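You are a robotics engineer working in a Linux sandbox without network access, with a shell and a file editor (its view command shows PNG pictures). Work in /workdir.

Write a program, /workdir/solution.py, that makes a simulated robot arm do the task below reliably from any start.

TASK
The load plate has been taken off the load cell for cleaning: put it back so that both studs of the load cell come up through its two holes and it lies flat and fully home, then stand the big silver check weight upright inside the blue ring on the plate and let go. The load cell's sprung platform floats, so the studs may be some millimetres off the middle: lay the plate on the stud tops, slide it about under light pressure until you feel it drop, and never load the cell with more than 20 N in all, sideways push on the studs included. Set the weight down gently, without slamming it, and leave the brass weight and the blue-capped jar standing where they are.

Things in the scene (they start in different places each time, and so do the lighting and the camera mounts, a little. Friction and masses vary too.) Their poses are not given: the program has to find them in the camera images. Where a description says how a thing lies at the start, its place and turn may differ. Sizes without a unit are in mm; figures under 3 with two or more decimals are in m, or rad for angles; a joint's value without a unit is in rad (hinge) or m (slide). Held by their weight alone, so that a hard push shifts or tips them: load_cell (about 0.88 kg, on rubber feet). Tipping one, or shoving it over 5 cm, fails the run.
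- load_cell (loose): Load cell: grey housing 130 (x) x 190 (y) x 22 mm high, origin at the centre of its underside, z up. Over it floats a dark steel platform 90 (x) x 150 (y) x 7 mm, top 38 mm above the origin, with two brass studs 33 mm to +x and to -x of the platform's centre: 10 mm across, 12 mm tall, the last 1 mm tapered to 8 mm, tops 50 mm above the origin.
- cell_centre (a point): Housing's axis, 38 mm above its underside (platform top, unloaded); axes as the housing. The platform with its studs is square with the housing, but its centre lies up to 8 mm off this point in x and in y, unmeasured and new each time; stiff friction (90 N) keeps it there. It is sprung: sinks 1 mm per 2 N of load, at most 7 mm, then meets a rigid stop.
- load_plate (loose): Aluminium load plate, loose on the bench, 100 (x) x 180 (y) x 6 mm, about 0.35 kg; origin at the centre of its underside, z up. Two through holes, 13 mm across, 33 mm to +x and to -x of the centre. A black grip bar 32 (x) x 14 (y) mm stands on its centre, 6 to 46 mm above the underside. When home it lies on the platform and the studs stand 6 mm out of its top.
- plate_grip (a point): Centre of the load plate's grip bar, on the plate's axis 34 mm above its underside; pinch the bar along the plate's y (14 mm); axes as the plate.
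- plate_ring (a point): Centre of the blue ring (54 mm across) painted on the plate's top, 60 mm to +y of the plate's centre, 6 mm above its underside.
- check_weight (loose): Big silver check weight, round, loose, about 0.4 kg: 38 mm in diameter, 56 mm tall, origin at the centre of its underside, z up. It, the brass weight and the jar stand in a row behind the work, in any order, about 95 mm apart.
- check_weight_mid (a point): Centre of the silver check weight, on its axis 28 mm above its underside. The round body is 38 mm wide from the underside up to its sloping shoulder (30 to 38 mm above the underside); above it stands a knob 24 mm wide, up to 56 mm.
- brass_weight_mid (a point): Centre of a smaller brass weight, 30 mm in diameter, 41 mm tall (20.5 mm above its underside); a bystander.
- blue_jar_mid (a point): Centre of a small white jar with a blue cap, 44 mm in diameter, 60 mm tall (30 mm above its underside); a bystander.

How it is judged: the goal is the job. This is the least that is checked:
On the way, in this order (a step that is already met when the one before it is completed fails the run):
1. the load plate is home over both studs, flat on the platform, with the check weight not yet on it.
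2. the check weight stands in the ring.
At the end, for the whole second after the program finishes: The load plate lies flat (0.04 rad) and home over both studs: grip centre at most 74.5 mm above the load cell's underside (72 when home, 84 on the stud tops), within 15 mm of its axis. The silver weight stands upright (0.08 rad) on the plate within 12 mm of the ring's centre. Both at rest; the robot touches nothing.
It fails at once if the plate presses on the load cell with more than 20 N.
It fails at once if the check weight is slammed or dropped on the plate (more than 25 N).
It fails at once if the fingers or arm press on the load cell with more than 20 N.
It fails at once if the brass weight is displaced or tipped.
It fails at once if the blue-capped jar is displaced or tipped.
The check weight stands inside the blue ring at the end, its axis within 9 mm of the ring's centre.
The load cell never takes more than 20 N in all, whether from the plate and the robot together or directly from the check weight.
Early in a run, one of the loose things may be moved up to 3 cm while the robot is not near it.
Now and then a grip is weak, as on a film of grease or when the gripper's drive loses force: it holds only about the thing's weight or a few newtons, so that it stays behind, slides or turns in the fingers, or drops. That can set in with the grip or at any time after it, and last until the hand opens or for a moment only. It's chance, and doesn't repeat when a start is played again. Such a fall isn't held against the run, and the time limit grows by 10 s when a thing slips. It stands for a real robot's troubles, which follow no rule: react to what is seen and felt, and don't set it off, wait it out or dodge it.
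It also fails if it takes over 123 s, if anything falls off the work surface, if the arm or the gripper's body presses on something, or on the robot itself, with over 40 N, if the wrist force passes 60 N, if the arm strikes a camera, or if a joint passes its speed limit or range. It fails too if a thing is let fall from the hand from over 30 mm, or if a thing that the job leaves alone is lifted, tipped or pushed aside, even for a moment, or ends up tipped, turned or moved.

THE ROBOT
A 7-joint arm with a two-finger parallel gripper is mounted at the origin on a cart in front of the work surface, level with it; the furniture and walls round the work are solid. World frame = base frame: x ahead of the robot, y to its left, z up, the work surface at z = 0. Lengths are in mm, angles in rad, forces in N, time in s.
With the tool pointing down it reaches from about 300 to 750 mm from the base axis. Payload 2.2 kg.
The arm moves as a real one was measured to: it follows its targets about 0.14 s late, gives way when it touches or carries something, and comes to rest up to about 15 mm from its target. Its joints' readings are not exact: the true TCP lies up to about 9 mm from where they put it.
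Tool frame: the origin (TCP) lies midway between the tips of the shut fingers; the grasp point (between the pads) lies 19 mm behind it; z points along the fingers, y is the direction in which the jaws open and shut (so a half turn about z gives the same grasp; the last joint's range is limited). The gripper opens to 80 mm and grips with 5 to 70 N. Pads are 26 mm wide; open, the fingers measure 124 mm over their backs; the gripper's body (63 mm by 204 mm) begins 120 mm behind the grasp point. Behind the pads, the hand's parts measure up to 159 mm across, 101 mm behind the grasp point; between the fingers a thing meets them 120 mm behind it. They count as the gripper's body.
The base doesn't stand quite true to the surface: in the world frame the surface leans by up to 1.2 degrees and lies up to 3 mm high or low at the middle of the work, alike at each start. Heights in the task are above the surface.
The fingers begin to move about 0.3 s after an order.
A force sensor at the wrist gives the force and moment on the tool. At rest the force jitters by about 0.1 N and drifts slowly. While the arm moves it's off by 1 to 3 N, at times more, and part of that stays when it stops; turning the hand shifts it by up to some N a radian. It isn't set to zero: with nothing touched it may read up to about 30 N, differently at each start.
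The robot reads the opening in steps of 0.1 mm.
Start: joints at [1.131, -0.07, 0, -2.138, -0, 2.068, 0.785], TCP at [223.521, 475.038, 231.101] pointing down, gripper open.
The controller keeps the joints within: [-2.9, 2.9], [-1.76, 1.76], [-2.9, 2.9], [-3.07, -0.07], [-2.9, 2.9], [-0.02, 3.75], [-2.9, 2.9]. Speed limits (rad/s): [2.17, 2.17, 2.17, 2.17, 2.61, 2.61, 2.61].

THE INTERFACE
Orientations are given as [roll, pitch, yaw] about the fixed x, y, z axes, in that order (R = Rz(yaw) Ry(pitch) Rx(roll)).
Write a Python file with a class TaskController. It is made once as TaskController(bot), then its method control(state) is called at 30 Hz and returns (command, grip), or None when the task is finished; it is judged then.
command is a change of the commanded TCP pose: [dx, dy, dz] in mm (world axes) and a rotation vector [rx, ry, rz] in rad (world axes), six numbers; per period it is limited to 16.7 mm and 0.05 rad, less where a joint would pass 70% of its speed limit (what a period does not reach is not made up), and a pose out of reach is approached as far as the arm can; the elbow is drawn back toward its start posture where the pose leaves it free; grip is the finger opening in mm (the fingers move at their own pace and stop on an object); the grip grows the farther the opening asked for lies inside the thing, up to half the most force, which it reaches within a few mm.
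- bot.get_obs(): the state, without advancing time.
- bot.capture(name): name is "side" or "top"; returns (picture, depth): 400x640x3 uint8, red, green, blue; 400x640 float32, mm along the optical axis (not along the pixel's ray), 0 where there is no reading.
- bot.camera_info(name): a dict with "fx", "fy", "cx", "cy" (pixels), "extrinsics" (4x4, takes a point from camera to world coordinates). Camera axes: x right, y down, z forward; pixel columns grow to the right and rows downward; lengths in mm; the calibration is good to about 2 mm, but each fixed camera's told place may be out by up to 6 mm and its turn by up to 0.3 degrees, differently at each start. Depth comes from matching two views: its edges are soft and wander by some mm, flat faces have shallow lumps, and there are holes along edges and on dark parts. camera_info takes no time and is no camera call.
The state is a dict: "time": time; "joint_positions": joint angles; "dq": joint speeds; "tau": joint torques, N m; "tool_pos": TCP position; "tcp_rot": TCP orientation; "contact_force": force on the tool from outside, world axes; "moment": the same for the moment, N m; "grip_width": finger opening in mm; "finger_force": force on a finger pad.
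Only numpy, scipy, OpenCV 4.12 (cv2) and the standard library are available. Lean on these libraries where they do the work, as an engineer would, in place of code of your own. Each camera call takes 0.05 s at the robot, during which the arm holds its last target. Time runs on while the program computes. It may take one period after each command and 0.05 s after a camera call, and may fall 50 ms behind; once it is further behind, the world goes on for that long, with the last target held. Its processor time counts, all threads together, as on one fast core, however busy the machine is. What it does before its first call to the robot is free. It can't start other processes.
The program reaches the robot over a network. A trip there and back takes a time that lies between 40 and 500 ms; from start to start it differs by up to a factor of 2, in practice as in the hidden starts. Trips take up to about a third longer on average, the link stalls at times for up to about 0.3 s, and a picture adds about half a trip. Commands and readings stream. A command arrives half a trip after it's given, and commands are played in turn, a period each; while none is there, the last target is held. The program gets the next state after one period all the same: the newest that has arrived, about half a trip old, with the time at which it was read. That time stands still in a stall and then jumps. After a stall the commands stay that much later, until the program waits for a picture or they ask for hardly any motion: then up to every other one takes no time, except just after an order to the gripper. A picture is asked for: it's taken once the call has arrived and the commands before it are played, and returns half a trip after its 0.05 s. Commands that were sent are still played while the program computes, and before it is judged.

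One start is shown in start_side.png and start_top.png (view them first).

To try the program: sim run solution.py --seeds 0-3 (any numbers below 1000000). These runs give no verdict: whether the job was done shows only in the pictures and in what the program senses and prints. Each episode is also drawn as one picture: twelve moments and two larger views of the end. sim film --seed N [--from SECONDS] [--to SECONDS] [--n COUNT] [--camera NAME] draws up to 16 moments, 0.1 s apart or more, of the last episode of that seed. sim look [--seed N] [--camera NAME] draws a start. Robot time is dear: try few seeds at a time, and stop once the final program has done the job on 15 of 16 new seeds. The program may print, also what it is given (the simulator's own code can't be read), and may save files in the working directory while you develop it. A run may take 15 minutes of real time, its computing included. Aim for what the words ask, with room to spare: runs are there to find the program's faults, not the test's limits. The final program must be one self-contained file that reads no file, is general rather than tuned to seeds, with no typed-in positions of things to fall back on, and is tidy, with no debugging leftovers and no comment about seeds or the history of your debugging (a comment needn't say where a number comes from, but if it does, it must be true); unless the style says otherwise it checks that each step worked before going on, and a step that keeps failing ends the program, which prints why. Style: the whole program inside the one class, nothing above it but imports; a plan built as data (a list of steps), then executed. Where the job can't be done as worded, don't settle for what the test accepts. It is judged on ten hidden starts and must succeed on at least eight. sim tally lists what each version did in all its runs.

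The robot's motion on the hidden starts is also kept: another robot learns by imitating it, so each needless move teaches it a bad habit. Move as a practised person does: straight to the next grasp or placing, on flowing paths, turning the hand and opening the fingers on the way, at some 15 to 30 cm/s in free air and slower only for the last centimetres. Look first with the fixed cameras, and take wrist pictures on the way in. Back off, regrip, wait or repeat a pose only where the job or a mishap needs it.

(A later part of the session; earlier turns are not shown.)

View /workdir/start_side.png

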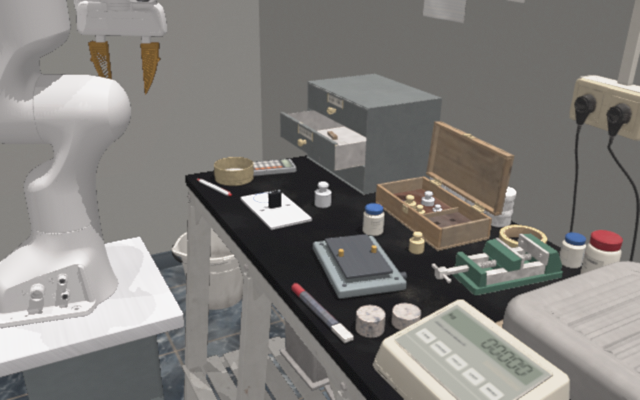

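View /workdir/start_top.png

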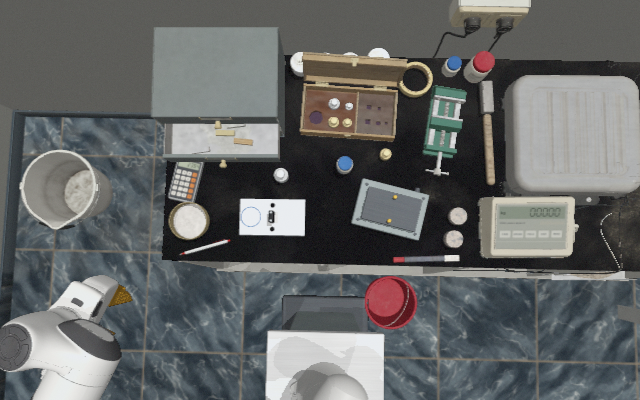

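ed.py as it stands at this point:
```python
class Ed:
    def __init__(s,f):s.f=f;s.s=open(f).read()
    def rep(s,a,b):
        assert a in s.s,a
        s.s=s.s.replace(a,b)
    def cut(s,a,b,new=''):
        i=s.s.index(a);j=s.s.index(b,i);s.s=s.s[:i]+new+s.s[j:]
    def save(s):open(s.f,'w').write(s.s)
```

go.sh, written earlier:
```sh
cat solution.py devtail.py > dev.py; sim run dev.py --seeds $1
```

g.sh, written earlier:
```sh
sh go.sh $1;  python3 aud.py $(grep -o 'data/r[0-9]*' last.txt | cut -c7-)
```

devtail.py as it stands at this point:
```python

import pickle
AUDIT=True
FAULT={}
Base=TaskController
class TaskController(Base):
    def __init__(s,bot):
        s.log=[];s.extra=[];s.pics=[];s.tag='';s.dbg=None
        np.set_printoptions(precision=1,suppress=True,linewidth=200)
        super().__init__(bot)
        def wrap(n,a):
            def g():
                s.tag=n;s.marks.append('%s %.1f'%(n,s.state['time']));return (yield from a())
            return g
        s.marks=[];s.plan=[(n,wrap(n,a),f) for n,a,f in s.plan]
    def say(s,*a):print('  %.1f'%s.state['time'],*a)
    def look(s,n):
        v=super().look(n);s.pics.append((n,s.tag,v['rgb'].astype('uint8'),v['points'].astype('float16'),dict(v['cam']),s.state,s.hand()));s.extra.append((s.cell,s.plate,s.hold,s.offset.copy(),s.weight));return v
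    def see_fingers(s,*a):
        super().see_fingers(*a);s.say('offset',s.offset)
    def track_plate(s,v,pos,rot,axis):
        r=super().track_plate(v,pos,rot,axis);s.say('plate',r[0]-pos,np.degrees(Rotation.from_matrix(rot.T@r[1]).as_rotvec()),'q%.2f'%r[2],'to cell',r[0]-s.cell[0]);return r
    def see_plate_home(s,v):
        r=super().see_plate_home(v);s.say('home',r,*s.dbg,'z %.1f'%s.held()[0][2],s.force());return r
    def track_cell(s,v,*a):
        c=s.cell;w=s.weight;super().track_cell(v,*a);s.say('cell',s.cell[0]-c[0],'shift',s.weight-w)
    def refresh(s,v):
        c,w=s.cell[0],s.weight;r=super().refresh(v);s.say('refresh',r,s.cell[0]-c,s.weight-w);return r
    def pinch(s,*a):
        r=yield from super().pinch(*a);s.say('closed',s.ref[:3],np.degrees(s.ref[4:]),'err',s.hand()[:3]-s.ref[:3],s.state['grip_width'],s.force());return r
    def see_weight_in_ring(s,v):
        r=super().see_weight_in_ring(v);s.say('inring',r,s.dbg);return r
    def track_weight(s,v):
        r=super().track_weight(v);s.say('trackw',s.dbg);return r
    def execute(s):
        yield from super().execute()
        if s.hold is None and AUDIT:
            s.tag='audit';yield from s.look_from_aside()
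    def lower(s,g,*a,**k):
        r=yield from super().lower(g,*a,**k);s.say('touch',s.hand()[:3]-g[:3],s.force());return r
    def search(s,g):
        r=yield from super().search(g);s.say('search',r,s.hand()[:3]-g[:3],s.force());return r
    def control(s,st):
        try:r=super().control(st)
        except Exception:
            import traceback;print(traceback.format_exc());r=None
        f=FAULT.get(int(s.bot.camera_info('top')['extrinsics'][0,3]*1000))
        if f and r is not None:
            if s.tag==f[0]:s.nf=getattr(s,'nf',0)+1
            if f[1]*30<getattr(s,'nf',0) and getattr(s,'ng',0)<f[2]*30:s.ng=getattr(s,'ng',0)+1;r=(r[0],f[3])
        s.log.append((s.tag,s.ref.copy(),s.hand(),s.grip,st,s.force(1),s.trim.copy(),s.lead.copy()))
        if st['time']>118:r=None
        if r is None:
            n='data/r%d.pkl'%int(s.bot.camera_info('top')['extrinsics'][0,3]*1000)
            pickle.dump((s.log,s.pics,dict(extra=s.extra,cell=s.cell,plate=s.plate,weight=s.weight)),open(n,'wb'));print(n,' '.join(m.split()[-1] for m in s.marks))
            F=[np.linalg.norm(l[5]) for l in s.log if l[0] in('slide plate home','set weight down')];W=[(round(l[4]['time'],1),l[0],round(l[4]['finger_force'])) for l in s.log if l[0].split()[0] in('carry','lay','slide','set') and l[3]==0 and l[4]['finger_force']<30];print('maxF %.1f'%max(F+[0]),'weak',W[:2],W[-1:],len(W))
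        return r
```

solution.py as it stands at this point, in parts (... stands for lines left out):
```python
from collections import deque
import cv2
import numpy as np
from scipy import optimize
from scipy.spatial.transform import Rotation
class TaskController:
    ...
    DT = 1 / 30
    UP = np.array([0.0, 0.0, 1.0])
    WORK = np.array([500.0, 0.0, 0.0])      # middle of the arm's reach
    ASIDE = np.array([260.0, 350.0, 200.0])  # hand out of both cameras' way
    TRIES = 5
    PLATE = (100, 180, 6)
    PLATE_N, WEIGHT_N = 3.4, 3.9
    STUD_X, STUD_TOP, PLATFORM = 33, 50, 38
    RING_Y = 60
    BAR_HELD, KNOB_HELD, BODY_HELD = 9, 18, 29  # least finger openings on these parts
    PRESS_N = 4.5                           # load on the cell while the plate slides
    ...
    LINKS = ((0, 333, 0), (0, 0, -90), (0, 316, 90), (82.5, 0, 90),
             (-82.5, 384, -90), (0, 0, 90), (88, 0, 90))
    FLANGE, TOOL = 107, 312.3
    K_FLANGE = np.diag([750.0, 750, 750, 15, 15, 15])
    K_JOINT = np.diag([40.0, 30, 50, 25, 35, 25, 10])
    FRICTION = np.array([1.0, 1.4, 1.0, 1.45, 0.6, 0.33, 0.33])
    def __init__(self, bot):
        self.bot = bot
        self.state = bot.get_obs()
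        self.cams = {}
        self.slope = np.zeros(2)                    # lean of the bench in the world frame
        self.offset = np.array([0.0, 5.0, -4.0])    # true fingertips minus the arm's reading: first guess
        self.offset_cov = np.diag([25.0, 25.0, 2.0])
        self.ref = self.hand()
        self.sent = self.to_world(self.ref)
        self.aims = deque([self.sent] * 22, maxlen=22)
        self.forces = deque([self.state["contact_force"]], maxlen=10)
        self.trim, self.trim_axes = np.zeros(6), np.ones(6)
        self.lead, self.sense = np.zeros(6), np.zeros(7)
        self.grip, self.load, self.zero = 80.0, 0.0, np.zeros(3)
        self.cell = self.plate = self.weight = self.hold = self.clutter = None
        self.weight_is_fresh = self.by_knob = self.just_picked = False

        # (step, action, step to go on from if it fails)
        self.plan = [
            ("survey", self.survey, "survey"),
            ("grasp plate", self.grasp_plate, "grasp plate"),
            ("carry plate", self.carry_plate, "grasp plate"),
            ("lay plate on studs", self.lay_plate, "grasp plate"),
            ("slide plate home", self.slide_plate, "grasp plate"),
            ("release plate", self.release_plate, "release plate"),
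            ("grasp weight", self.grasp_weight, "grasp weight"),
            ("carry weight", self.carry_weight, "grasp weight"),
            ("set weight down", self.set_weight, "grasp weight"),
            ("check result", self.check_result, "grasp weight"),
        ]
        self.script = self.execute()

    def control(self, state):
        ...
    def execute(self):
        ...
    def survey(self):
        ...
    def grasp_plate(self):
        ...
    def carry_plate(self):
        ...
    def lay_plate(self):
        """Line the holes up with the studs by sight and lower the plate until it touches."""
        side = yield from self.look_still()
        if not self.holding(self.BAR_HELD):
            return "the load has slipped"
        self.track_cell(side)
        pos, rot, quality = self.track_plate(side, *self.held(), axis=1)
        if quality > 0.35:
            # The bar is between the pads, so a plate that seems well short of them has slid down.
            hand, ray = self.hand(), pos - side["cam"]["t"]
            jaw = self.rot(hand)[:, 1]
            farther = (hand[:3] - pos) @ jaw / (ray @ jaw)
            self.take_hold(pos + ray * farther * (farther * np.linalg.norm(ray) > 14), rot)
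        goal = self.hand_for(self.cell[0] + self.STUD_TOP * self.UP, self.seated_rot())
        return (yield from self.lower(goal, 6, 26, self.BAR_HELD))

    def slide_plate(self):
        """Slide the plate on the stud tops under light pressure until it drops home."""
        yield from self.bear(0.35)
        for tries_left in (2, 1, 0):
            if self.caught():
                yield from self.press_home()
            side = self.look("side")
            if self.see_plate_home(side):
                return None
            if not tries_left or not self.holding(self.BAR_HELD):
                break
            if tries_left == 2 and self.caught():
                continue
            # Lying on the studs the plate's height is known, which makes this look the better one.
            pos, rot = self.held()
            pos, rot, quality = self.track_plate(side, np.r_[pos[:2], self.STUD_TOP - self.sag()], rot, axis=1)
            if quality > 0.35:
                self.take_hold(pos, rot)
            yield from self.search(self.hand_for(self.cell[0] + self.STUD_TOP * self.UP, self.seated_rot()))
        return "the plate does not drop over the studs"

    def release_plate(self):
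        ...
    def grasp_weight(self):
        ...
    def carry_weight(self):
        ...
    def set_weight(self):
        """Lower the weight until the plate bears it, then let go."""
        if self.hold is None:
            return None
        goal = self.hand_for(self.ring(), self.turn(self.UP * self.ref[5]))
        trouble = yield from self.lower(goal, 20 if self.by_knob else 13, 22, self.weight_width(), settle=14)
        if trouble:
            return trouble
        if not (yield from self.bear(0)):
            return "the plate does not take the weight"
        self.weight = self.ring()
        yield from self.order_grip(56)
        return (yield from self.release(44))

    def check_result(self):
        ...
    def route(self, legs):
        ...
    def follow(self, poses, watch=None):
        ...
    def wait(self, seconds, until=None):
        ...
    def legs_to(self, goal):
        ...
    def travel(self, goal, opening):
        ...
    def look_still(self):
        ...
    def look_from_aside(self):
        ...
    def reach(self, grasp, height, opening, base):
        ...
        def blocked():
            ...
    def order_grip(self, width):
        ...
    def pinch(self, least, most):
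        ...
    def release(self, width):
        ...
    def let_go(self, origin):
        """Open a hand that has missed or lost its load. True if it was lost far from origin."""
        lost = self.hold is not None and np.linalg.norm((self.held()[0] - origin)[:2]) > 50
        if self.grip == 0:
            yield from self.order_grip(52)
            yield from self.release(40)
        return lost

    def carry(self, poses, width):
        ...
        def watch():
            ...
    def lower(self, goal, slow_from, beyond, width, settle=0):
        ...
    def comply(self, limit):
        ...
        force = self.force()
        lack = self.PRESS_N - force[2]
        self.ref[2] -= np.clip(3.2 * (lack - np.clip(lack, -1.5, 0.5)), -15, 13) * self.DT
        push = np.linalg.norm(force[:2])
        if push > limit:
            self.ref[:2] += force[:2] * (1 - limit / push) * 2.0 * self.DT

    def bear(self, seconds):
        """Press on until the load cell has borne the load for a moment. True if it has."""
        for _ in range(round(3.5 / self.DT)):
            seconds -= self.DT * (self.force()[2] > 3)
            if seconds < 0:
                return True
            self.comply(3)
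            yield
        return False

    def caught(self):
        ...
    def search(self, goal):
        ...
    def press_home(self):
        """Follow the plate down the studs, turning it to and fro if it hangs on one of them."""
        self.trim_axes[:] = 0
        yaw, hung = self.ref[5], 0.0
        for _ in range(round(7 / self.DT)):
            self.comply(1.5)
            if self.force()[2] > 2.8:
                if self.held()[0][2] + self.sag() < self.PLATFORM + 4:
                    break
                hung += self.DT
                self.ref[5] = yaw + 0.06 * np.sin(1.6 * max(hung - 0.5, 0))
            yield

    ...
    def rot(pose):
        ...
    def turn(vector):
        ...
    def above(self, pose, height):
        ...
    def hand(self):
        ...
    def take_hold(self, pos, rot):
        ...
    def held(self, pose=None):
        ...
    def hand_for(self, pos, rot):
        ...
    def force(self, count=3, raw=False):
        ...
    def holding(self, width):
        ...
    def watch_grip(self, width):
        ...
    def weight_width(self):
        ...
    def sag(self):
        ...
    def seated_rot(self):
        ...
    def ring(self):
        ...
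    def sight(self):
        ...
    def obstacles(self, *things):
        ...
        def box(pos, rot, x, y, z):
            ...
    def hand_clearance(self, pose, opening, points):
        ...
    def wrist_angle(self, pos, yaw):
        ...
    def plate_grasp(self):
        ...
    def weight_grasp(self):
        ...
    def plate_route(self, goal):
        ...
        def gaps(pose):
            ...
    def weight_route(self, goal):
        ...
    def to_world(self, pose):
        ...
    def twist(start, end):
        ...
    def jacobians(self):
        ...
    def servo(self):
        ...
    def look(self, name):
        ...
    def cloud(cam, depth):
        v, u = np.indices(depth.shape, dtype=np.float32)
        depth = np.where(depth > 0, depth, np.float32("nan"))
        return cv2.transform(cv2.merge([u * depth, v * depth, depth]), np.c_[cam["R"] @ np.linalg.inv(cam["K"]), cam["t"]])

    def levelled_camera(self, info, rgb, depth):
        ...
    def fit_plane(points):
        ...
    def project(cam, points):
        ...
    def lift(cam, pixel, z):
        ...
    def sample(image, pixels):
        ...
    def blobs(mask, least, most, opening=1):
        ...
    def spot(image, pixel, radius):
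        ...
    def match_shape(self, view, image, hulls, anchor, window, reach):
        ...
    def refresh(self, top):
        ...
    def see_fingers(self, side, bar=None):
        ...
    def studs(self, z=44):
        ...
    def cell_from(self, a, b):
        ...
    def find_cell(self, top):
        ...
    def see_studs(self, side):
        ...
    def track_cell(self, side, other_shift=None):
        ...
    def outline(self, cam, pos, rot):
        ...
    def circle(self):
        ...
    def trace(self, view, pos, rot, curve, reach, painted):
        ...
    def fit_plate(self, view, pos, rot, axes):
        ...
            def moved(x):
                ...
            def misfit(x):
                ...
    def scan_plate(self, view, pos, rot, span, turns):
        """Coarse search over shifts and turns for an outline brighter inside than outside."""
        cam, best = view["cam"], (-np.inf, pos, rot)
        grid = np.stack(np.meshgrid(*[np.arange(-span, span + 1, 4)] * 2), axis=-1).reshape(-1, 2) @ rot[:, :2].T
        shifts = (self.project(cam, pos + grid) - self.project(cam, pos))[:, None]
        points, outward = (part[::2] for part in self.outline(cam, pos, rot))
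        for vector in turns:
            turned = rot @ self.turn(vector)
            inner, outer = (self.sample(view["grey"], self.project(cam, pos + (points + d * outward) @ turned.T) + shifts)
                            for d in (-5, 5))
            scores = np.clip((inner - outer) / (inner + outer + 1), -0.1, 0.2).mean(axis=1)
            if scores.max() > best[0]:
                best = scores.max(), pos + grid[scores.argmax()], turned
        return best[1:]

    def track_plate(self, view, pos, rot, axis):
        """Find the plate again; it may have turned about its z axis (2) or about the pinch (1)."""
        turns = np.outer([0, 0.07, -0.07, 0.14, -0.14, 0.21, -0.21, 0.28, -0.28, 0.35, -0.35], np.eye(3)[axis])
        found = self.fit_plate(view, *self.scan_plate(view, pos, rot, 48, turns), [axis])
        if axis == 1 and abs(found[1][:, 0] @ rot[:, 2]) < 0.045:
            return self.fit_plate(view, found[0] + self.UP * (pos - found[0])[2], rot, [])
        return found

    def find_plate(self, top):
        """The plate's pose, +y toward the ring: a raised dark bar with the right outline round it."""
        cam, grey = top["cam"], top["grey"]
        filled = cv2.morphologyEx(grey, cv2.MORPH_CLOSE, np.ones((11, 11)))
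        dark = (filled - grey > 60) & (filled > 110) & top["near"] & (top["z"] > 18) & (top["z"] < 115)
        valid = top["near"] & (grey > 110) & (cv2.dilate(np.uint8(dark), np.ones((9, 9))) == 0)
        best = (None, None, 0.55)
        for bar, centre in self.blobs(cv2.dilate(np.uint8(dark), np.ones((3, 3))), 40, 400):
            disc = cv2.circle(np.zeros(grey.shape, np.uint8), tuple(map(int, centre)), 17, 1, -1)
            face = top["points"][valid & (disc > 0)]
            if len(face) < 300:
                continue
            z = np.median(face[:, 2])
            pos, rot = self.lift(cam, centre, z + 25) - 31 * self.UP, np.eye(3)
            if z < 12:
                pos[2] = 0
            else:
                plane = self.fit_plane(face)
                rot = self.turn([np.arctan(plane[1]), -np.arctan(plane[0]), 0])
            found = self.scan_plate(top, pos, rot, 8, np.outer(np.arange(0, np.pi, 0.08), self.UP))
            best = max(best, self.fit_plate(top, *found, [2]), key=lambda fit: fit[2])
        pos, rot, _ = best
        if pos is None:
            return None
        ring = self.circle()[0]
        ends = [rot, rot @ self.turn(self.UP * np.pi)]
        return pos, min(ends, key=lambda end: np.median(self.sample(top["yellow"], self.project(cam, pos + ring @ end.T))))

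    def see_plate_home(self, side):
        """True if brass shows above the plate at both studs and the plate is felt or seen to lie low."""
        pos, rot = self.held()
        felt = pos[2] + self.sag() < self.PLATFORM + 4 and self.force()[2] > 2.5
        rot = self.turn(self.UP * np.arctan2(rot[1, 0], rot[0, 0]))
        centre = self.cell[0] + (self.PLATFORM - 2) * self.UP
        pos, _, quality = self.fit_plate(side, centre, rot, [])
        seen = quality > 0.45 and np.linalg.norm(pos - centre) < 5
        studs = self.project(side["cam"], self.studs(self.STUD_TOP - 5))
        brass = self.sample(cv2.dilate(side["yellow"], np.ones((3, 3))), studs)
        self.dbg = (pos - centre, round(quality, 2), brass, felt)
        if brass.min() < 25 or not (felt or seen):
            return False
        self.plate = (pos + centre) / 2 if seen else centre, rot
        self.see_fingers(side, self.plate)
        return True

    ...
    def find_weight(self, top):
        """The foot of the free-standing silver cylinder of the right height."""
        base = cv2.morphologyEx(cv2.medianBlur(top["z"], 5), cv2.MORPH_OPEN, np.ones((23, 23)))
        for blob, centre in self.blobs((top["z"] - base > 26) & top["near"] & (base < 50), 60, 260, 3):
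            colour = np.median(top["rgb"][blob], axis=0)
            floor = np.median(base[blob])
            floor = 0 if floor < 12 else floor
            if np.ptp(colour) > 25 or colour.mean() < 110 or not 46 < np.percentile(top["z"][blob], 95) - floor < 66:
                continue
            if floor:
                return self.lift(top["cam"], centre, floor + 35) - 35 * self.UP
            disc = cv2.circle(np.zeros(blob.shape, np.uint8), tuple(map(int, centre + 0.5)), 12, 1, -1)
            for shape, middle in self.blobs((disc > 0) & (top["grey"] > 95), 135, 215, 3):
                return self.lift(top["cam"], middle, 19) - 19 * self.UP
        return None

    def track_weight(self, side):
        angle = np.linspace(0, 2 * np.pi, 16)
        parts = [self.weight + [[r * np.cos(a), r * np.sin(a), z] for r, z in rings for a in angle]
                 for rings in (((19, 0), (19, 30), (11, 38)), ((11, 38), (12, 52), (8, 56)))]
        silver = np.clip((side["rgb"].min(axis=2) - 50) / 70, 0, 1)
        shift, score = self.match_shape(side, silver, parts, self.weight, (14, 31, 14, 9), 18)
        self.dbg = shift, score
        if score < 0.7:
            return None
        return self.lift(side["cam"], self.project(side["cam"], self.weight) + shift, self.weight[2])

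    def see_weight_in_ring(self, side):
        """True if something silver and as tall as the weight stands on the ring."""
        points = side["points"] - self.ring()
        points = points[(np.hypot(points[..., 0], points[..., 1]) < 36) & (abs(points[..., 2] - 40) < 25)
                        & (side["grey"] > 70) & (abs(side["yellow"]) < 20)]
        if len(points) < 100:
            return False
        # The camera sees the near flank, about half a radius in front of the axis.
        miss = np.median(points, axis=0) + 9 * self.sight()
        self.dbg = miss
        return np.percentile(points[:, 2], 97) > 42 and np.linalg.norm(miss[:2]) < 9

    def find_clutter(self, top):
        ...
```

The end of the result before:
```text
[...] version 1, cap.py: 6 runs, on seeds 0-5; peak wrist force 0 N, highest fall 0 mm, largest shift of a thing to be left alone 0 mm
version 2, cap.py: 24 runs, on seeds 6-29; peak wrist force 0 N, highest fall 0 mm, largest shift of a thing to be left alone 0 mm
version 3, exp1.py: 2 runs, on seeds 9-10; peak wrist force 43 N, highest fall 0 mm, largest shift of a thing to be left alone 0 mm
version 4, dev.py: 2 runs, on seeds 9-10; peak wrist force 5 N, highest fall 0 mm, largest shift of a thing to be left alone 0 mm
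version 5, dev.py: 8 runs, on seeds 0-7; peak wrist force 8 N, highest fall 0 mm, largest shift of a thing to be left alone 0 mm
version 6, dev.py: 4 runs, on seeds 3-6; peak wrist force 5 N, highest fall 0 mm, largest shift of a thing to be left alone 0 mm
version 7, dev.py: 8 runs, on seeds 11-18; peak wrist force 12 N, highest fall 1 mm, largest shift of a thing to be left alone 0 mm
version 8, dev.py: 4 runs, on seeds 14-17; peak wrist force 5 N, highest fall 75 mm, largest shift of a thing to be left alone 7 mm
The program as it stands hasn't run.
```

```bash
cd /workdir && sed -n 762,812p solution.py; cat go.sh fit.py u.py l.py pp.py; python3 pp.py 377920
```

View /workdir/t1.png

```text
                                   cv2.GaussianBlur(np.float32(drawing), (0, 0), 2), cv2.TM_CCOEFF_NORMED)
        _, score, _, place = cv2.minMaxLoc(scores)
        return np.array(place) / 4 - reach, score

    def refresh(self, top):
        """Follow the cell and the weight if they have been moved. True if the weight is seen."""
        self.cell = self.find_cell(top) or self.cell
        weight = self.find_weight(top)
        if weight is None or np.linalg.norm(weight - self.weight) > 50:
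            return False
        self.weight = weight
        return True

    def see_fingers(self, side, bar=None):
        """Kalman update of where the fingertips really are: from their outline in the side
        picture and, if the pose of the pinched plate is given, from their being centred on it."""
        hand, cam = self.hand(), side["cam"]
        half = self.state["grip_width"] / 2
        fingers = [hand[:3] + np.array([[x, sign * (half + y), up] for up, thick in ((0, 3), (70, 36))
                                        for x in (-12.7, 12.7) for y in (0, thick)]) @ self.rot(hand).T
                   for sign in (-1, 1)]
        orange = np.clip((side["rgb"][..., 0] - side["rgb"][..., 2]) / 55, 0, 1)
        shift, score = self.match_shape(side, orange, fingers, hand[:3], (25, 22, 25, 14), 11)
        rows, misses, noise = [], [], []
        if score > 0.75:
            rows += list((self.project(cam, hand[:3] + np.eye(3)) - self.project(cam, hand[:3])).T)
            misses += list(shift)
            noise += [0.15, 0.15]
        if bar is not None:
            rows.append(bar[1][:, 1])
            misses.append((bar[0] - hand[:3]) @ bar[1][:, 1])
            noise.append(1.0)
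        if rows:
            rows, cov = np.array(rows), self.offset_cov + np.diag([6.0, 6.0, 2.0])
            gain = cov @ rows.T @ np.linalg.inv(rows @ cov @ rows.T + np.diag(noise))
            self.offset, self.offset_cov = self.offset + gain @ misses, cov - gain @ rows @ cov
            self.ref[:3] += gain @ misses

    # ------------------------------------------------------------------ load cell

    def studs(self, z=44):
        return self.cell[0] + np.array([[-self.STUD_X, 0, z], [self.STUD_X, 0, z]]) @ self.cell[1].T

    def cell_from(self, a, b):
        if abs(np.linalg.norm(b - a) - 2 * self.STUD_X) > 4:
            return None
        return (a + b) / 2 * [1, 1, 0], self.turn(self.UP * np.arctan2(b[1] - a[1], b[0] - a[0]))

    def find_cell(self, top):
        """Place and turn of the pair of brass studs on a platform of the right height."""
        for platform, _ in self.blobs((abs(top["z"] - 44) < 16) & top["near"], 1000, 4000, 5):
cat solution.py devtail.py > dev.py; sim run dev.py --seeds $1 | grep -v -E "printed:|drawn" | sed "s/  peaks.*limit):/ /" | tee last.txt
import sys
from u import *
from solution import TaskController as T, Rotation
np.set_printoptions(precision=1,suppress=True,linewidth=200)
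c=T.__new__(T);tiles=[]
def view(p):
    rgb=p[2].astype('f');return dict(backdrop=125 if p[0]=='side' else 255,points=p[3].astype('f'),z=np.nan_to_num(p[3][...,2].astype('f')),cam=p[4],rgb=rgb,grey=rgb.mean(2),yellow=rgb[...,:2].mean(2)-rgb[...,2])
def cases():
  for f in sorted(glob.glob('data/r*.pkl')):
    log,pics,info=pickle.load(open(f,'rb'))
    if 'extra' not in info:continue
    ks=[k for k,p in enumerate(pics) if p[1]=='release plate']
    if not ks:continue
    e=ks[0]-1;cell=info['extra'][e][0];hE=pics[e][6]
    k0=max(k for k in range(e) if pics[k][1].startswith('lay'))
    for k in range(k0,e+1):
        h=pics[k][6];dR=c.rot(h)@c.rot(hE).T
        rot=dR@cell[1];pos=h[:3]+dR@(cell[0]+[0,0,36.3]-hE[:3])
        yield f,k-k0,k==e,view(pics[k]),pos,rot,cell
if __name__=='__main__':
  for f,k,last,v,pos,rot,cell in cases():
    p,r,q=c.fit_plate(v,*c.scan_plate(v,pos,rot,16,[[0,0,0]]),[]);p2,r2,q2=c.fit_plate(v,p,r,[1,2])
    print(f,k,pos[2].round(1),p-pos,np.degrees(Rotation.from_matrix(rot.T@r).as_rotvec()[2]).round(1),'%.2f'%q,'|',np.degrees(Rotation.from_matrix(rot.T@r2).as_rotvec()[1:]),'%.2f'%q2)
    u,w=c.project(v['cam'],pos).astype(int);a=cv2.resize(v['rgb'][w-32:w+32,u-55:u+55,::-1].astype('uint8'),None,fx=5,fy=5,interpolation=cv2.INTER_CUBIC)
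    for pp,rr,col in((p,r,(0,0,255)),):
      for x in c.project(v['cam'],pp+c.outline(v['cam'],pp,rr)[0][::2]@rr.T):cv2.circle(a,tuple(((x-[u-55,w-32]+.5)*5).astype(int)),1,col,-1)
    cv2.putText(a,f[6:12],(5,15),0,.5,(0,255,255));tiles.append(a)
  tiles=tiles[:15]
  cv2.imwrite('t1.png',np.vstack([np.hstack(tiles[i:i+3]) for i in range(0,15,3)]))
import numpy as np,pickle,glob,cv2
def cloud(d,i):
    v,u=np.mgrid[:400,:640]
    P=np.stack([(u-i['cx'])/i['fx']*d,(v-i['cy'])/i['fy']*d,d],-1)
    E=i['extrinsics']; return P@E[:3,:3].T+E[:3,3]
import sys
from u import *
np.set_printoptions(precision=1,suppress=True,linewidth=200)
log,pics,info=pickle.load(open('data/r%s.pkl'%sys.argv[1],'rb'))
a,b,n=map(float,sys.argv[2:5])
for i,(tag,ref,h,g,st,F,trim,lead) in enumerate(log):
    if i%n==0 and a<=st['time']<=b:print(tag[:9],'%.2f'%st['time'],ref[:3],'h',h[:3],np.degrees(h[3:]-ref[3:]),'F',F,'tr',trim[:3],'ld',lead[:3],'%.1f %.1f'%(st['grip_width'],st['finger_force']))
import sys
from u import *
T=[]
for f in sys.argv[1:]:
  log,pics,info=pickle.load(open('data/r%s.pkl'%f,'rb'))
  for n,tag,im,P,cam,st,h in pics[2:]:
    if n=='side':
        p=(h[:3]-cam['t'])@cam['R']@cam['K'].T;u,v=(p[:2]/p[2]).astype(int);v=np.clip(v+15,60,340);u=np.clip(u,65,575)
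        a=cv2.resize(im[v-55:v+55,u-65:u+65,::-1],None,fx=3,fy=3,interpolation=cv2.INTER_CUBIC)
    else:a=cv2.resize(im[110:310,220:456,::-1],(390,330))
    cv2.putText(a,'%s %.1f'%(tag,st['time']),(5,15),0,.5,(0,255,255));T.append(a)
T+=[T[0]*0]*(-len(T)%4)
cv2.imwrite('t1.png',np.vstack([np.hstack(T[i:i+4]) for i in range(0,len(T),4)]))
```

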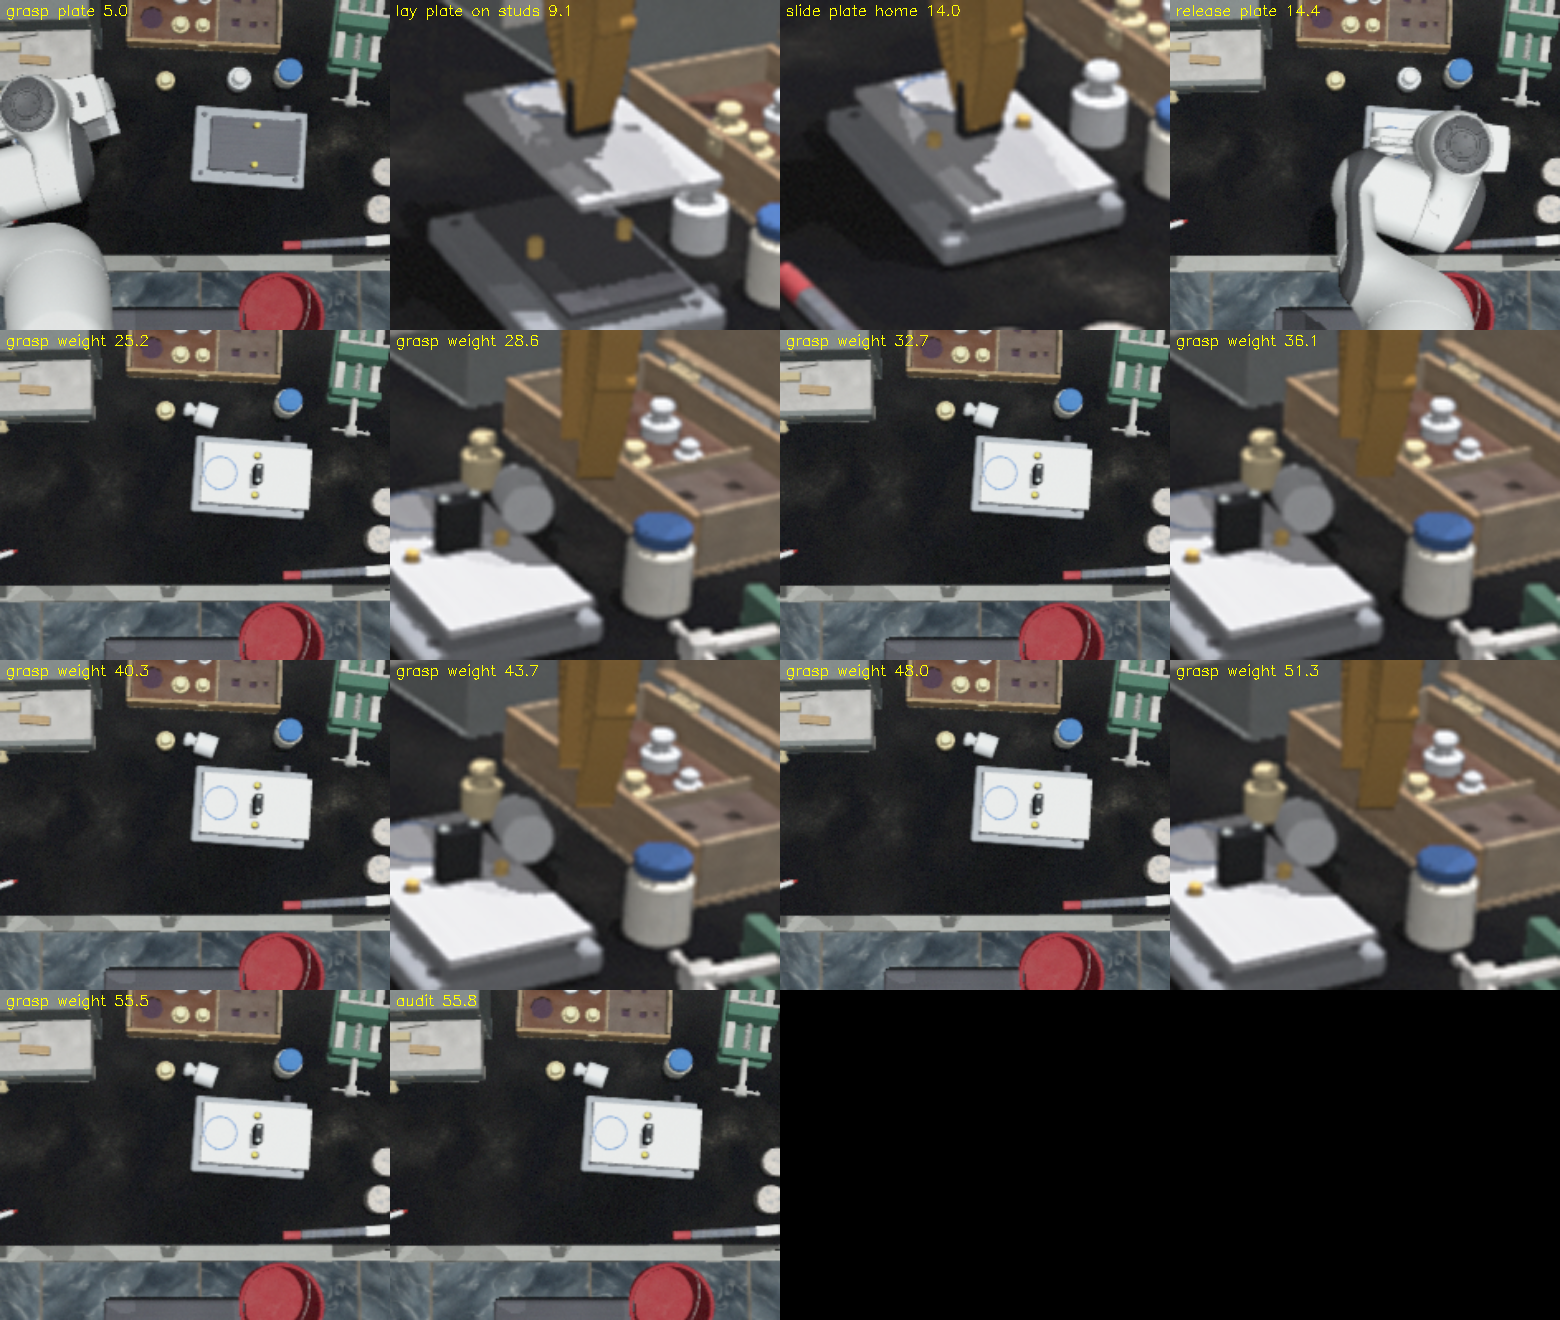

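```bash
cd /workdir && cp solution.py sol_v8.py && cat > e9.py <<'EOF'
from ed import Ed
e=Ed('solution.py')
e.rep('''        """Open a hand that has missed or lost its load. True if it was lost far from origin."""
        lost = self.hold is not None and np.linalg.norm((self.held()[0] - origin)[:2]) > 50
        if self.grip == 0:
            yield from self.order_grip(52)
            yield from self.release(40)
        return lost
''','''        """Open a hand that has missed or lost its load. True if the load is best looked for from
        above: it was lost far from origin, or the hand already stands aside."""
        lost = self.hold is not None and np.linalg.norm((self.held()[0] - origin)[:2]) > 50
        if self.grip == 0:
            yield from self.order_grip(52)
            yield from self.release(40)
        return lost or np.linalg.norm(self.ref[:3] - self.ASIDE) < 10
''')
e.rep('self.bear(0.35)','self.bear(0.35, self.BAR_HELD)')
e.rep('self.bear(0))','self.bear(0, self.weight_width()))')
e.rep('def bear(self, seconds):','def bear(self, seconds, width):')
e.rep('''            if seconds < 0:
                return True
            self.comply(3)
            yield
        return False
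''','''            if seconds < 0 or not self.holding(width):
                break
            self.comply(3)
            yield
        return seconds < 0
''')
e.rep('''        return "the plate does not drop over the studs"''','''        return self.watch_grip(self.BAR_HELD) or "the plate does not drop over the studs"''')
e.rep('''            return "the plate does not take the weight"''','''            return self.watch_grip(self.weight_width()) or "the plate does not take the weight"''')
e.rep('''            self.comply(1.5)
            if self.force()[2] > 2.8:''','''            if not self.holding(self.BAR_HELD):
                break
            self.comply(1.5)
            if self.force()[2] > 2.8:''')
e.cut('''            z = np.median(face[:, 2])
''','''        pos, rot, _ = best''','''            z = np.median(face[:, 2])
            pos, rot = self.lift(cam, centre, z + 25) - 31 * self.UP, np.eye(3)
            if z < 12:
                pos[2] = 0
            else:
                pos, rot = self.lay_on(face, pos, rot)
            pos, rot = self.scan_plate(top, pos, rot, 8, np.outer(np.arange(0, np.pi, 0.08), self.UP))
            if z >= 12:
                # Off the bench it may lie tilted, which its whole face tells better than its middle.
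                inside = valid & (abs((top["points"] - pos) @ rot) < [38, 78, 25]).all(axis=2)
                pos, rot = self.lay_on(np.vstack([face, top["points"][inside]]), pos, rot)
                pos, rot = self.scan_plate(top, pos, rot, 8, np.outer([0, 0.04, -0.04], self.UP))
            best = max(best, self.fit_plate(top, pos, rot, [2]), key=lambda fit: fit[2])
''')
e.rep('''    def find_plate(self, top):''','''    def lay_on(self, face, pos, rot):
        """The plate's pose, tilted and raised so that its top runs through the face points."""
        a, b, c = self.fit_plane(face)
        normal = np.array([-a, -b, 1]) / np.linalg.norm([a, b, 1])
        return (np.r_[pos[:2], a * pos[0] + b * pos[1] + c - self.PLATE[2] / normal[2]],
                Rotation.align_vectors([normal], [rot[:, 2]])[0].as_matrix() @ rot)

    def find_plate(self, top):''')
e.rep('''        self.dbg = (pos - centre, round(quality, 2), brass, felt)
''','')
e.rep('''        self.dbg = shift, score
''','')
e.rep('''        self.dbg = miss
''','')
e.rep('''        return cv2.transform(cv2.merge([u * depth, v * depth, depth]), np.c_[cam["R"] @ np.linalg.inv(cam["K"]), cam["t"]])
''','''        to_bench = np.c_[cam["R"] @ np.linalg.inv(cam["K"]), cam["t"]]
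        return cv2.transform(cv2.merge([u * depth, v * depth, depth]), to_bench)
''')
e.rep('''            inner, outer = (self.sample(view["grey"], self.project(cam, pos + (points + d * outward) @ turned.T) + shifts)
                            for d in (-5, 5))
''','''            rims = (self.project(cam, pos + (points + d * outward) @ turned.T) for d in (-5, 5))
            inner, outer = (self.sample(view["grey"], rim + shifts) for rim in rims)
''')
e.rep('''        return pos, min(ends, key=lambda end: np.median(self.sample(top["yellow"], self.project(cam, pos + ring @ end.T))))
''','''        tints = [np.median(self.sample(top["yellow"], self.project(cam, pos + ring @ end.T))) for end in ends]
        return pos, ends[np.argmin(tints)]
''')
e.rep("for shape, middle in self.blobs((disc","for _, middle in self.blobs((disc")
e.save()
d=Ed('devtail.py');d.rep("s.say('home',r,*s.dbg,","s.say('home',r,s.plate[0]-s.cell[0],");d.rep("s.say('inring',r,s.dbg)","s.say('inring',r)");d.rep("s.say('trackw',s.dbg)","s.say('trackw',r)");d.save()
d=Ed('off.py');d.rep(";d=c.dbg",";d=(0,0)");d.save()
EOF
python3 e9.py; awk 'length>120{print FILENAME":"FNR}' solution.py; python3 -m pyflakes solution.py 2>&1 | head
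cat > tp.py <<'EOF'
from fit import *
import sol_v8
o=sol_v8.TaskController.__new__(sol_v8.TaskController)
for f in sorted(glob.glob('data/r*.pkl')):
    log,pics,info=pickle.load(open(f,'rb'))
    for k,p in enumerate(pics):
        if p[0]=='top' and (p[1]=='audit' or p[1]=='grasp plate' and k>3):
            v=view(p);r=np.hypot(v['points'][...,0],v['points'][...,1]);v['near']=(r>300)&(r<760)
            out=[]
            for x in (o,c):
                q=x.find_plate(v);out.append(None if q is None else (q[0],np.degrees(Rotation.from_matrix(q[1]).as_euler('xyz'))))
            print(f[6:12],p[1],k,*out)
EOF
python3 tp.py; OMP_NUM_THREADS=1 python3 off.py | cut -c1-120
```

```text
375018 audit 7 None (array([649.3, 267.4,  84.9]), array([ -6.2, -23. ,   2.4]))
377920 audit 15 (array([ 519.5, -137.7,   37.4]), array([-0.5,  3.9, -4.5])) (array([ 520. , -137.8,   37. ]), array([-0.5,  0.7, -4.4]))
380424 grasp plate 5 None None
380424 grasp plate 7 (array([522.3,   2.9,  17.5]), array([  15.1,   -5.4, -168.5])) (array([522. ,   3.2,  20.8]), array([  13.6,   -2. , -167.5]))
380424 grasp plate 9 None None
380424 audit 15 None None
380481 audit 8 (array([ 566.6, -130. ,   36.3]), array([ -3.9,  -5. , 171.3])) (array([657. , 225.5,  81.9]), array([   0.9,  -16.9, -179.6]))
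381596 audit 7 None None
384192 grasp plate 5 (array([ 517.4, -126.2,   38.4]), array([  9.8,  -2.9, 167. ])) (array([ 517.3, -125.9,   40. ]), array([  9.1,  -0.7, 167.5]))
384192 grasp plate 7 None None
384192 audit 13 (array([ 496.1, -169.7,   33.1]), array([ -1.8,  -3. , 165.3])) (array([ 496.2, -169.5,   33.8]), array([  0.6,  -0.5, 165.1]))
385050 audit 9 (array([ 535.6, -114.1,   34.8]), array([  5.7,   1.6, -11.7])) (array([ 535.6, -113.5,   36.7]), array([  2.7,   0.7, -12.3]))
388255 audit 7 (array([ 481.2, -141.6,   33.7]), array([  1.9,   2. , 175.4])) (array([ 481.2, -141.6,   33.4]), array([  1.2,   1.6, 175.4]))
401363 audit 8 (array([510.9, -34.7,  34.3]), array([ -1.5,   0.1, 176.2])) (array([510.9, -34.7,  33.9]), array([ -0.2,  -0.2, 176.1]))
405413 audit 8 (array([513.5, -79.9,  33.6]), array([   0.3,   -6.5, -176. ])) (array([513.4, -80.2,  33. ]), array([  -0.8,   -3. , -175.7]))
406268 audit 8 None None
c0_871. [342.  97.  40.  17. 186.] xmax 552 q0.94 w [ 0. -0.] 0.00 g [521.  145.1  17. ] [  0.  114.2] 14 detour 22 2.9s
c1_869. [279.  87.  32.   6. 183.] xmax 559 q0.85 w [-0.  0.] 0.00 g [454.1 193.   17. ] [0.  6.1] 72 detour 0 2.0s wg 1
c2_867. [287.  84.  40. 117. 206.] xmax 574 q0.85 w [-0.2  1.6] 0.00 g [574.2 142.6  17.1] [-5.7 29.7] 16 detour 139 3.0
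c3_870. [370. 101.  36.   8. 187.] xmax 532 q1.00 w [-1.8 -1.7] 0.00 g [469.3 120.   17. ] [ 0.  -4.2] 100 detour 0 2.2s
c4_912. [247.  89.  30.   5. 125.] xmax 515 q0.94 w [-2.2 -0.3] 0.00 g [430.6 106.4  17. ] [0.  8.3] 95 detour 0 2.2s wg
c5_909. [267.  58.  25.   7. 156.] xmax 541 q0.96 w None 0.00 g [448.6 120.8  17. ] [0.  3.9] 102 detour -0 2.2s wg 10.0
d375018 [186.  77.  28.  12. 190.] xmax 569 q0.90 w [-0.2 -1.3] 0.00 g [494.2 204.4  17. ] [ 0.  56.2] 18 detour 22 2.9s
d375678 [260.  81.  33.   8. 229.] xmax 576 q0.87 w [-1.4 -2.2] 0.00 g [492.3 250.   17. ] [ 0.  10.5] 59 detour -0 2.7s
d377920 [199.  78.  32.  45. 190.] xmax 574 q0.89 w [-1.6 -0.4] 0.00 g [569.7 195.4  17.1] [-5.7 17.7] 15 detour 33 3.0s
d378101 [200.  81.  30.   5. 127.] xmax 490 q0.94 w [-1.1 -0.7] 0.00 g [443.1 113.9  17. ] [ 0.  23.3] 108 detour 0 2.2s
d379409 [254.  64.  30.   5. 134.] xmax 563 q0.96 w [-2.4 -2.6] 0.00 g [494.7 135.2  17. ] [ 0.  39.2] 57 detour 0 2.1s 
d380424 [151.  68.  30.   6. 154.] xmax 580 q0.94 w [-1.1 -0.6] 0.00 g [525.2 149.2  17. ] [ 0.  12.2] 45 detour 0 2.3s 
d381596 [171.  57.  27.   9. 172.] xmax 560 q0.97 w [-2.1 -0.2] 0.00 g [513.  152.6  17. ] [ 0.  47.1] 26 detour 17 2.8s
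d383045 [238.  74.  32.  15. 195.] xmax 584 q0.97 w [-1.8 -0.6] 0.00 g [503.2 184.1  23. ] [ 0.  88.9] 17 detour 23 3.1s
d384192 [229.  85.  33.   7. 224.] xmax 565 q0.86 w [1.4 3.3] 0.00 g [474.  194.4  17. ] [ 0.  33.2] 60 detour 0 2.6s wg
d385050 [257.  81.  35.   9. 209.] xmax 516 q0.94 w [0. 0.] 0.00 g [406.5 173.2  17. ] [0.  6.4] 133 detour 0 2.4s wg 10
d385508 [271.  86.  34.  13. 184.] xmax 544 q0.90 w [-1.2 -0.8] 0.00 g [499.  129.8  17. ] [ 0.  64.1] 36 detour 23 3.0s
d385939 [219.  75.  32.   7. 241.] xmax 567 q0.92 w [ 0.3 -1.6] 0.00 g [503.2 242.   17. ] [ 0.  -9.2] 52 detour 0 2.5s 
d387369 [290.  76.  36.   6. 200.] xmax 525 q0.98 w [-4.9 -2.3] 0.00 g [447.3 131.8  17. ] [ 0.  49.5] 72 detour 0 2.4s 
d388255 [248.  88.  35.  17. 175.] xmax 579 q0.93 w [-0.9 -2.3] 0.00 g [567.6 108.3  17. ] [ 0.  73.2] 23 detour 11 3.0s
d392395 [236.  76.  31.   6. 152.] xmax 521 q0.93 w [-2.1 -3.2] 0.00 g [485.8  77.7  17. ] [ 0. 19.] 70 detour 0 2.2s wg
d393067 [196.  77.  32.   6. 173.] xmax 527 q0.98 w [-1.2 -0.8] 0.00 g [441.7 162.6  17. ] [ 0.  -6.6] 112 detour -0 2.3
d401363 [304.  81.  30.  46. 180.] xmax 573 q0.91 w [-1.   0.5] 0.00 g [571.1 194.5  17.3] [-11.5  16.2] 16 detour 59 2.
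d402736 [174.  82.  34.   7. 180.] xmax 532 q0.98 w [-1.4  0.9] 0.00 g [445.6 145.2  17. ] [ 0.  45.1] 78 detour 0 2.5s 
d403011 [295.  87.  38.   8. 189.] xmax 572 q0.96 w [-0.5  0.3] 0.00 g [466.6 203.9  17. ] [  0.  131.1] 38 detour 0 2.4
d403832 [180.  58.  24.   5. 127.] xmax 589 q0.94 w [-1.3 -1.8] 0.00 g [480.9 184.2  17. ] [ 0.  99.4] 20 detour 0 2.4s 
d404377 [102.  59.  23.   4.  99.] xmax 0 q0.96 w [1.5 3.2] 0.00 g [486.2  71.2  17. ] [ 0.  90.1] 38 detour 0 2.6s wg 1
d405397 [146.  57.  23.   7.  94.] xmax 559 q0.80 w [-1.8 -2.6] 0.00 g [528.5 157.9  17. ] [ 0.  -7.2] 30 detour 13 2.5s
d406405 [140.  61.  24.   4. 113.] xmax 588 q0.98 w [-4.7 -2.9] 0.00 g [485.4 168.7  17. ] [ 0.  61.4] 20 detour -0 2.3s
d410525 [117.  60.  23.   4.  98.] xmax 570 q0.98 w [0.4 2.6] 0.00 g [481.4  94.3  17. ] [  0.  -30.1] 47 detour 0 2.2s
```

```bash
cd /workdir && python3 - <<'EOF'
from ed import Ed
e=Ed('solution.py')
e.rep('''            if len(face) < 300:
                continue
            z = np.median(face[:, 2])
''','''            z = np.median(face[:, 2]) if len(face) >= 300 else np.inf
            if z > self.STUD_TOP + 15:
                continue
''')
e.save()
EOF
python3 tp.py | cut -c1-170; sh g.sh 100-103
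```

View /workdir/t1.png

```text
375018 audit 7 None None
377920 audit 15 (array([ 519.5, -137.7,   37.4]), array([-0.5,  3.9, -4.5])) (array([ 520. , -137.8,   37. ]), array([-0.5,  0.7, -4.4]))
380424 grasp plate 5 None None
380424 grasp plate 7 (array([522.3,   2.9,  17.5]), array([  15.1,   -5.4, -168.5])) (array([522. ,   3.2,  20.8]), array([  13.6,   -2. , -167.5]))
380424 grasp plate 9 None None
380424 audit 15 None None
380481 audit 8 (array([ 566.6, -130. ,   36.3]), array([ -3.9,  -5. , 171.3])) (array([ 566.7, -129.8,   35.2]), array([ -0.6,  -1.4, 170.6]))
381596 audit 7 None None
384192 grasp plate 5 (array([ 517.4, -126.2,   38.4]), array([  9.8,  -2.9, 167. ])) (array([ 517.3, -125.9,   40. ]), array([  9.1,  -0.7, 167.5]))
384192 grasp plate 7 None None
384192 audit 13 (array([ 496.1, -169.7,   33.1]), array([ -1.8,  -3. , 165.3])) (array([ 496.2, -169.5,   33.8]), array([  0.6,  -0.5, 165.1]))
385050 audit 9 (array([ 535.6, -114.1,   34.8]), array([  5.7,   1.6, -11.7])) (array([ 535.6, -113.5,   36.7]), array([  2.7,   0.7, -12.3]))
388255 audit 7 (array([ 481.2, -141.6,   33.7]), array([  1.9,   2. , 175.4])) (array([ 481.2, -141.6,   33.4]), array([  1.2,   1.6, 175.4]))
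401363 audit 8 (array([510.9, -34.7,  34.3]), array([ -1.5,   0.1, 176.2])) (array([510.9, -34.7,  33.9]), array([ -0.2,  -0.2, 176.1]))
405413 audit 8 (array([513.5, -79.9,  33.6]), array([   0.3,   -6.5, -176. ])) (array([513.4, -80.2,  33. ]), array([  -0.8,   -3. , -175.7]))
406268 audit 8 None None
seed 100: ran (30.15 s, 0.21 s of it while the program computed)
  {'wrist_N': 5.43, 'joint_speed': 0.42}
      3.3 offset [-5.1  5.  -4.7]
      3.3 plate [-1.3 11.2  0. ] [0.  0.  0.7] q0.96 to cell [ 25.4 343.4   0. ]
      3.3 cell [ 3.2 14.8  0. ] shift [-1.3 11.2  0. ]
      5.2 refresh True [-4.4 -3.6  0. ] [-18.9   7.9   0. ]
      5.8 closed [482. 201.  17.] [ 0. 36.] err [-1.3  0.6 -2.1] 12.221 [-0.2 -0.9 -0.5]
      8.9 cell [2.2 0.1 0. ] shift [2.2 0.1 0. ]
      8.9 plate [4.8 2.3 0. ] [0. 0. 0.] q0.82 to cell [17.3 34.7 94.7]
      12.8 touch [  1.1   0.6 -15.2] [-0.5  1.1  2.1]
      13.8 offset [-2.3  7.1 -2.6]
      13.8 home True [ 0.9  0.4 36. ] z 35.2 [-1.2  1.2  5.3]
      14.3 refresh True [0. 0. 0.] [ 0.1 -0.4  0. ]
      18.3 closed [ 610.2 -205.    10. ] [-0.   7.2] err [-0.4  1.7 -2.1] 34.037 [-1.1 -0.8 -0. ]
      22.3 touch [ 0.7  0.2 -2. ] [-0.1 -0.2  2.1]
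      24.7 inring True
    Done after 24.7 s.
    data/r373016.pkl 0.0 0.5 5.8 8.3 12.8 13.8 14.5 18.3 20.2 23.2
    maxF 5.4 weak [] [] 0
seed 101: ran (34.04 s, 0.22 s of it while the program computed)
  {'wrist_N': 5.14, 'joint_speed': 0.25}
      3.4 offset [-4.8 -1.3 -6.4]
      3.4 plate [-4.3 -4.   0. ] [ 0.  0. -1.] q0.96 to cell [-80.6 265.9   0. ]
      3.4 cell [-2.4 -2.5  0. ] shift [-2.4 -2.5  0. ]
      5.6 refresh True [-0.  0.  0.] [0.1 0.1 0. ]
      6.2 closed [471.8 145.7  17. ] [ 0.  54.5] err [-2.4  0.4 -2.3] 12.221 [ 0.5 -0.6 -0.8]
      9.2 cell [-1.2 -1.6  0. ] shift [-1.2 -1.6  0. ]
      9.2 plate [ 2.4 -0.2 -0. ] [0. 0. 0.] q0.47 to cell [22.6 30.1 94.9]
      12.0 touch [-0.1  3.1 -1.8] [-0.1  0.3  2. ]
      13.2 home False [-77. 270.   0.] z 46.7 [0.1 1.2 4. ]
      13.2 plate [-1.2  1.5 -0. ] [0. 0. 0.] q0.51 to cell [ 0.1  2.1 48. ]
      14.6 search None [-1.6 -1.7 -4.1] [0.2 0.3 0.4]
      16.1 offset [-3.3  1.3 -4.6]
      16.1 home True [ 0.  0. 36.] z 38.0 [-1.1 -1.1  4. ]
      16.6 refresh True [0. 0. 0.] [0. 0. 0.]
      20.8 closed [588.   29.1  10. ] [-0.  39.7] err [-2.2 -4.1 -1.2] 34.34 [ 0.5 -0.3  0.1]
      25.8 touch [ 1.   0.4 -0.5] [-0.3 -0.   2.1]
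      28.4 inring True
    Done after 28.4 s.
    data/r384455.pkl 0.0 0.5 6.2 8.4 12.0 16.1 16.9 20.8 23.9 26.8
    maxF 5.0 weak [] [] 0
seed 102: ran (34.78 s, 0.22 s of it while the program computed)
  {'wrist_N': 5.16, 'joint_speed': 0.25}
      3.3 offset [-2.3 -1.2 -6.1]
      3.3 plate [ -8.  -10.6   0. ] [ 0.   0.  -0.4] q0.95 to cell [-16.  384.9   0. ]
      3.3 cell [ -7.7 -11.7   0. ] shift [ -8.  -10.6   0. ]
      5.6 refresh True [-0.3  1.1  0. ] [0. 0. 0.]
      6.1 closed [497.1 210.6  17. ] [-0.   4.3] err [-2.5  1.6 -1.7] 11.918 [-0.5 -0.4  0. ]
      9.5 cell [-1.5 -3.7  0. ] shift [-1.5 -3.7  0. ]
      9.5 plate [ 2.  -5.7 -0. ] [0. 0. 0.] q0.75 to cell [21.9 27.2 95.9]
      12.6 touch [ 0.9  1.7 -0.7] [-0.6  0.5  2.2]
      13.7 home False [ -6.5 399.2   0. ] z 47.2 [-1.6  1.1  6.2]
      13.7 plate [1.3 3.3 0. ] [0. 0. 0.] q0.75 to cell [ 3.1  5.1 46.9]
      14.9 search None [-1.   1.  -4.8] [0.6 0.4 0. ]
      16.2 offset [-2.1 -2.7 -4.1]
      16.2 home True [-0.2  0.2 36. ] z 37.9 [-0.1  1.7  4.1]
      16.7 refresh True [0. 0. 0.] [0.1 0.3 0. ]
      21.4 closed [614.9  90.1  16. ] [-0.  74.1] err [-0.9 -6.5 -2.1] 33.835 [ 0.2 -0.4  0.2]
      26.5 touch [0.8 0.4 0.9] [-0.2 -0.4  2. ]
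      29.4 inring True
    Done after 29.4 s.
    data/r410378.pkl 0.0 0.5 6.1 8.8 12.6 16.2 17.0 21.4 24.8 27.7
    maxF 7.0 weak [] [] 0
seed 103: ran (30.17 s, 0.12 s of it while the program computed)
  {'wrist_N': 5.24, 'joint_speed': 0.41}
      3.0 offset [-8.3 11.5 -3.2]
      3.0 plate [-7.7 -1.1  0. ] [ 0.   0.  -0.1] q0.95 to cell [ 13.5 328.3   0. ]
      3.0 cell [-4.   3.6  0. ] shift [-4.   3.6  0. ]
      4.8 refresh True [0. 0. 0.] [16.  21.1  0. ]
      5.3 closed [478.8 196.1  17. ] [ 0.  84.8] err [-2.3  0.5 -2.3] 12.423 [ 0.2  0.1 -0.3]
      8.3 cell [-2.2 -3.5  0. ] shift [-2.2 -3.5  0. ]
      8.3 plate [1.9 4.9 0. ] [0. 0. 0.] q0.66 to cell [19.4 39.7 97.6]
      12.0 touch [  1.4   1.2 -12.4] [-0.4  0.5  2.1]
      12.9 offset [-4.9 16.2 -1.1]
      12.9 home True [ 0.4  0.1 36. ] z 38.3 [-0.7  1.3  4.6]
      13.3 refresh True [0. 0. 0.] [0. 0. 0.]
      17.4 closed [650.8 -99.   10. ] [-0.   0.4] err [-1.4  0.2 -2.8] 34.239 [-0.7 -0.7 -0. ]
      22.1 touch [0.5 0.1 0.6] [-0.4  0.1  2. ]
      24.9 inring True
    Done after 24.9 s.
    data/r390240.pkl 0.0 0.3 5.3 7.8 12.0 12.9 13.6 17.4 20.4 23.2
    maxF 5.8 weak [] [] 0
4 run
373016 plate [0.7 0.6 0. ] ring [0.5 0.6 0. ] q0.50 ztop 40.9 bystander px [array([0., 0.]), array([ 0. , -0.1])]
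384455 plate [ 1.3 -0.   0. ] ring [1.1 0.  0. ] q0.78 ztop 42.1 bystander px [array([ 0.6, -0.1]), array([0., 0.])]
410378 plate [-0.7 -1.5  0. ] ring [-1.  -1.4  0. ] q0.70 ztop 41.6 bystander px [array([0., 0.]), array([-0.1,  0.5])]
390240 plate [0.7 0.5 0. ] ring [0.5 0.5 0. ] q0.67 ztop 42.6 bystander px [array([0., 0.]), array([-0.1,  0. ])]
```

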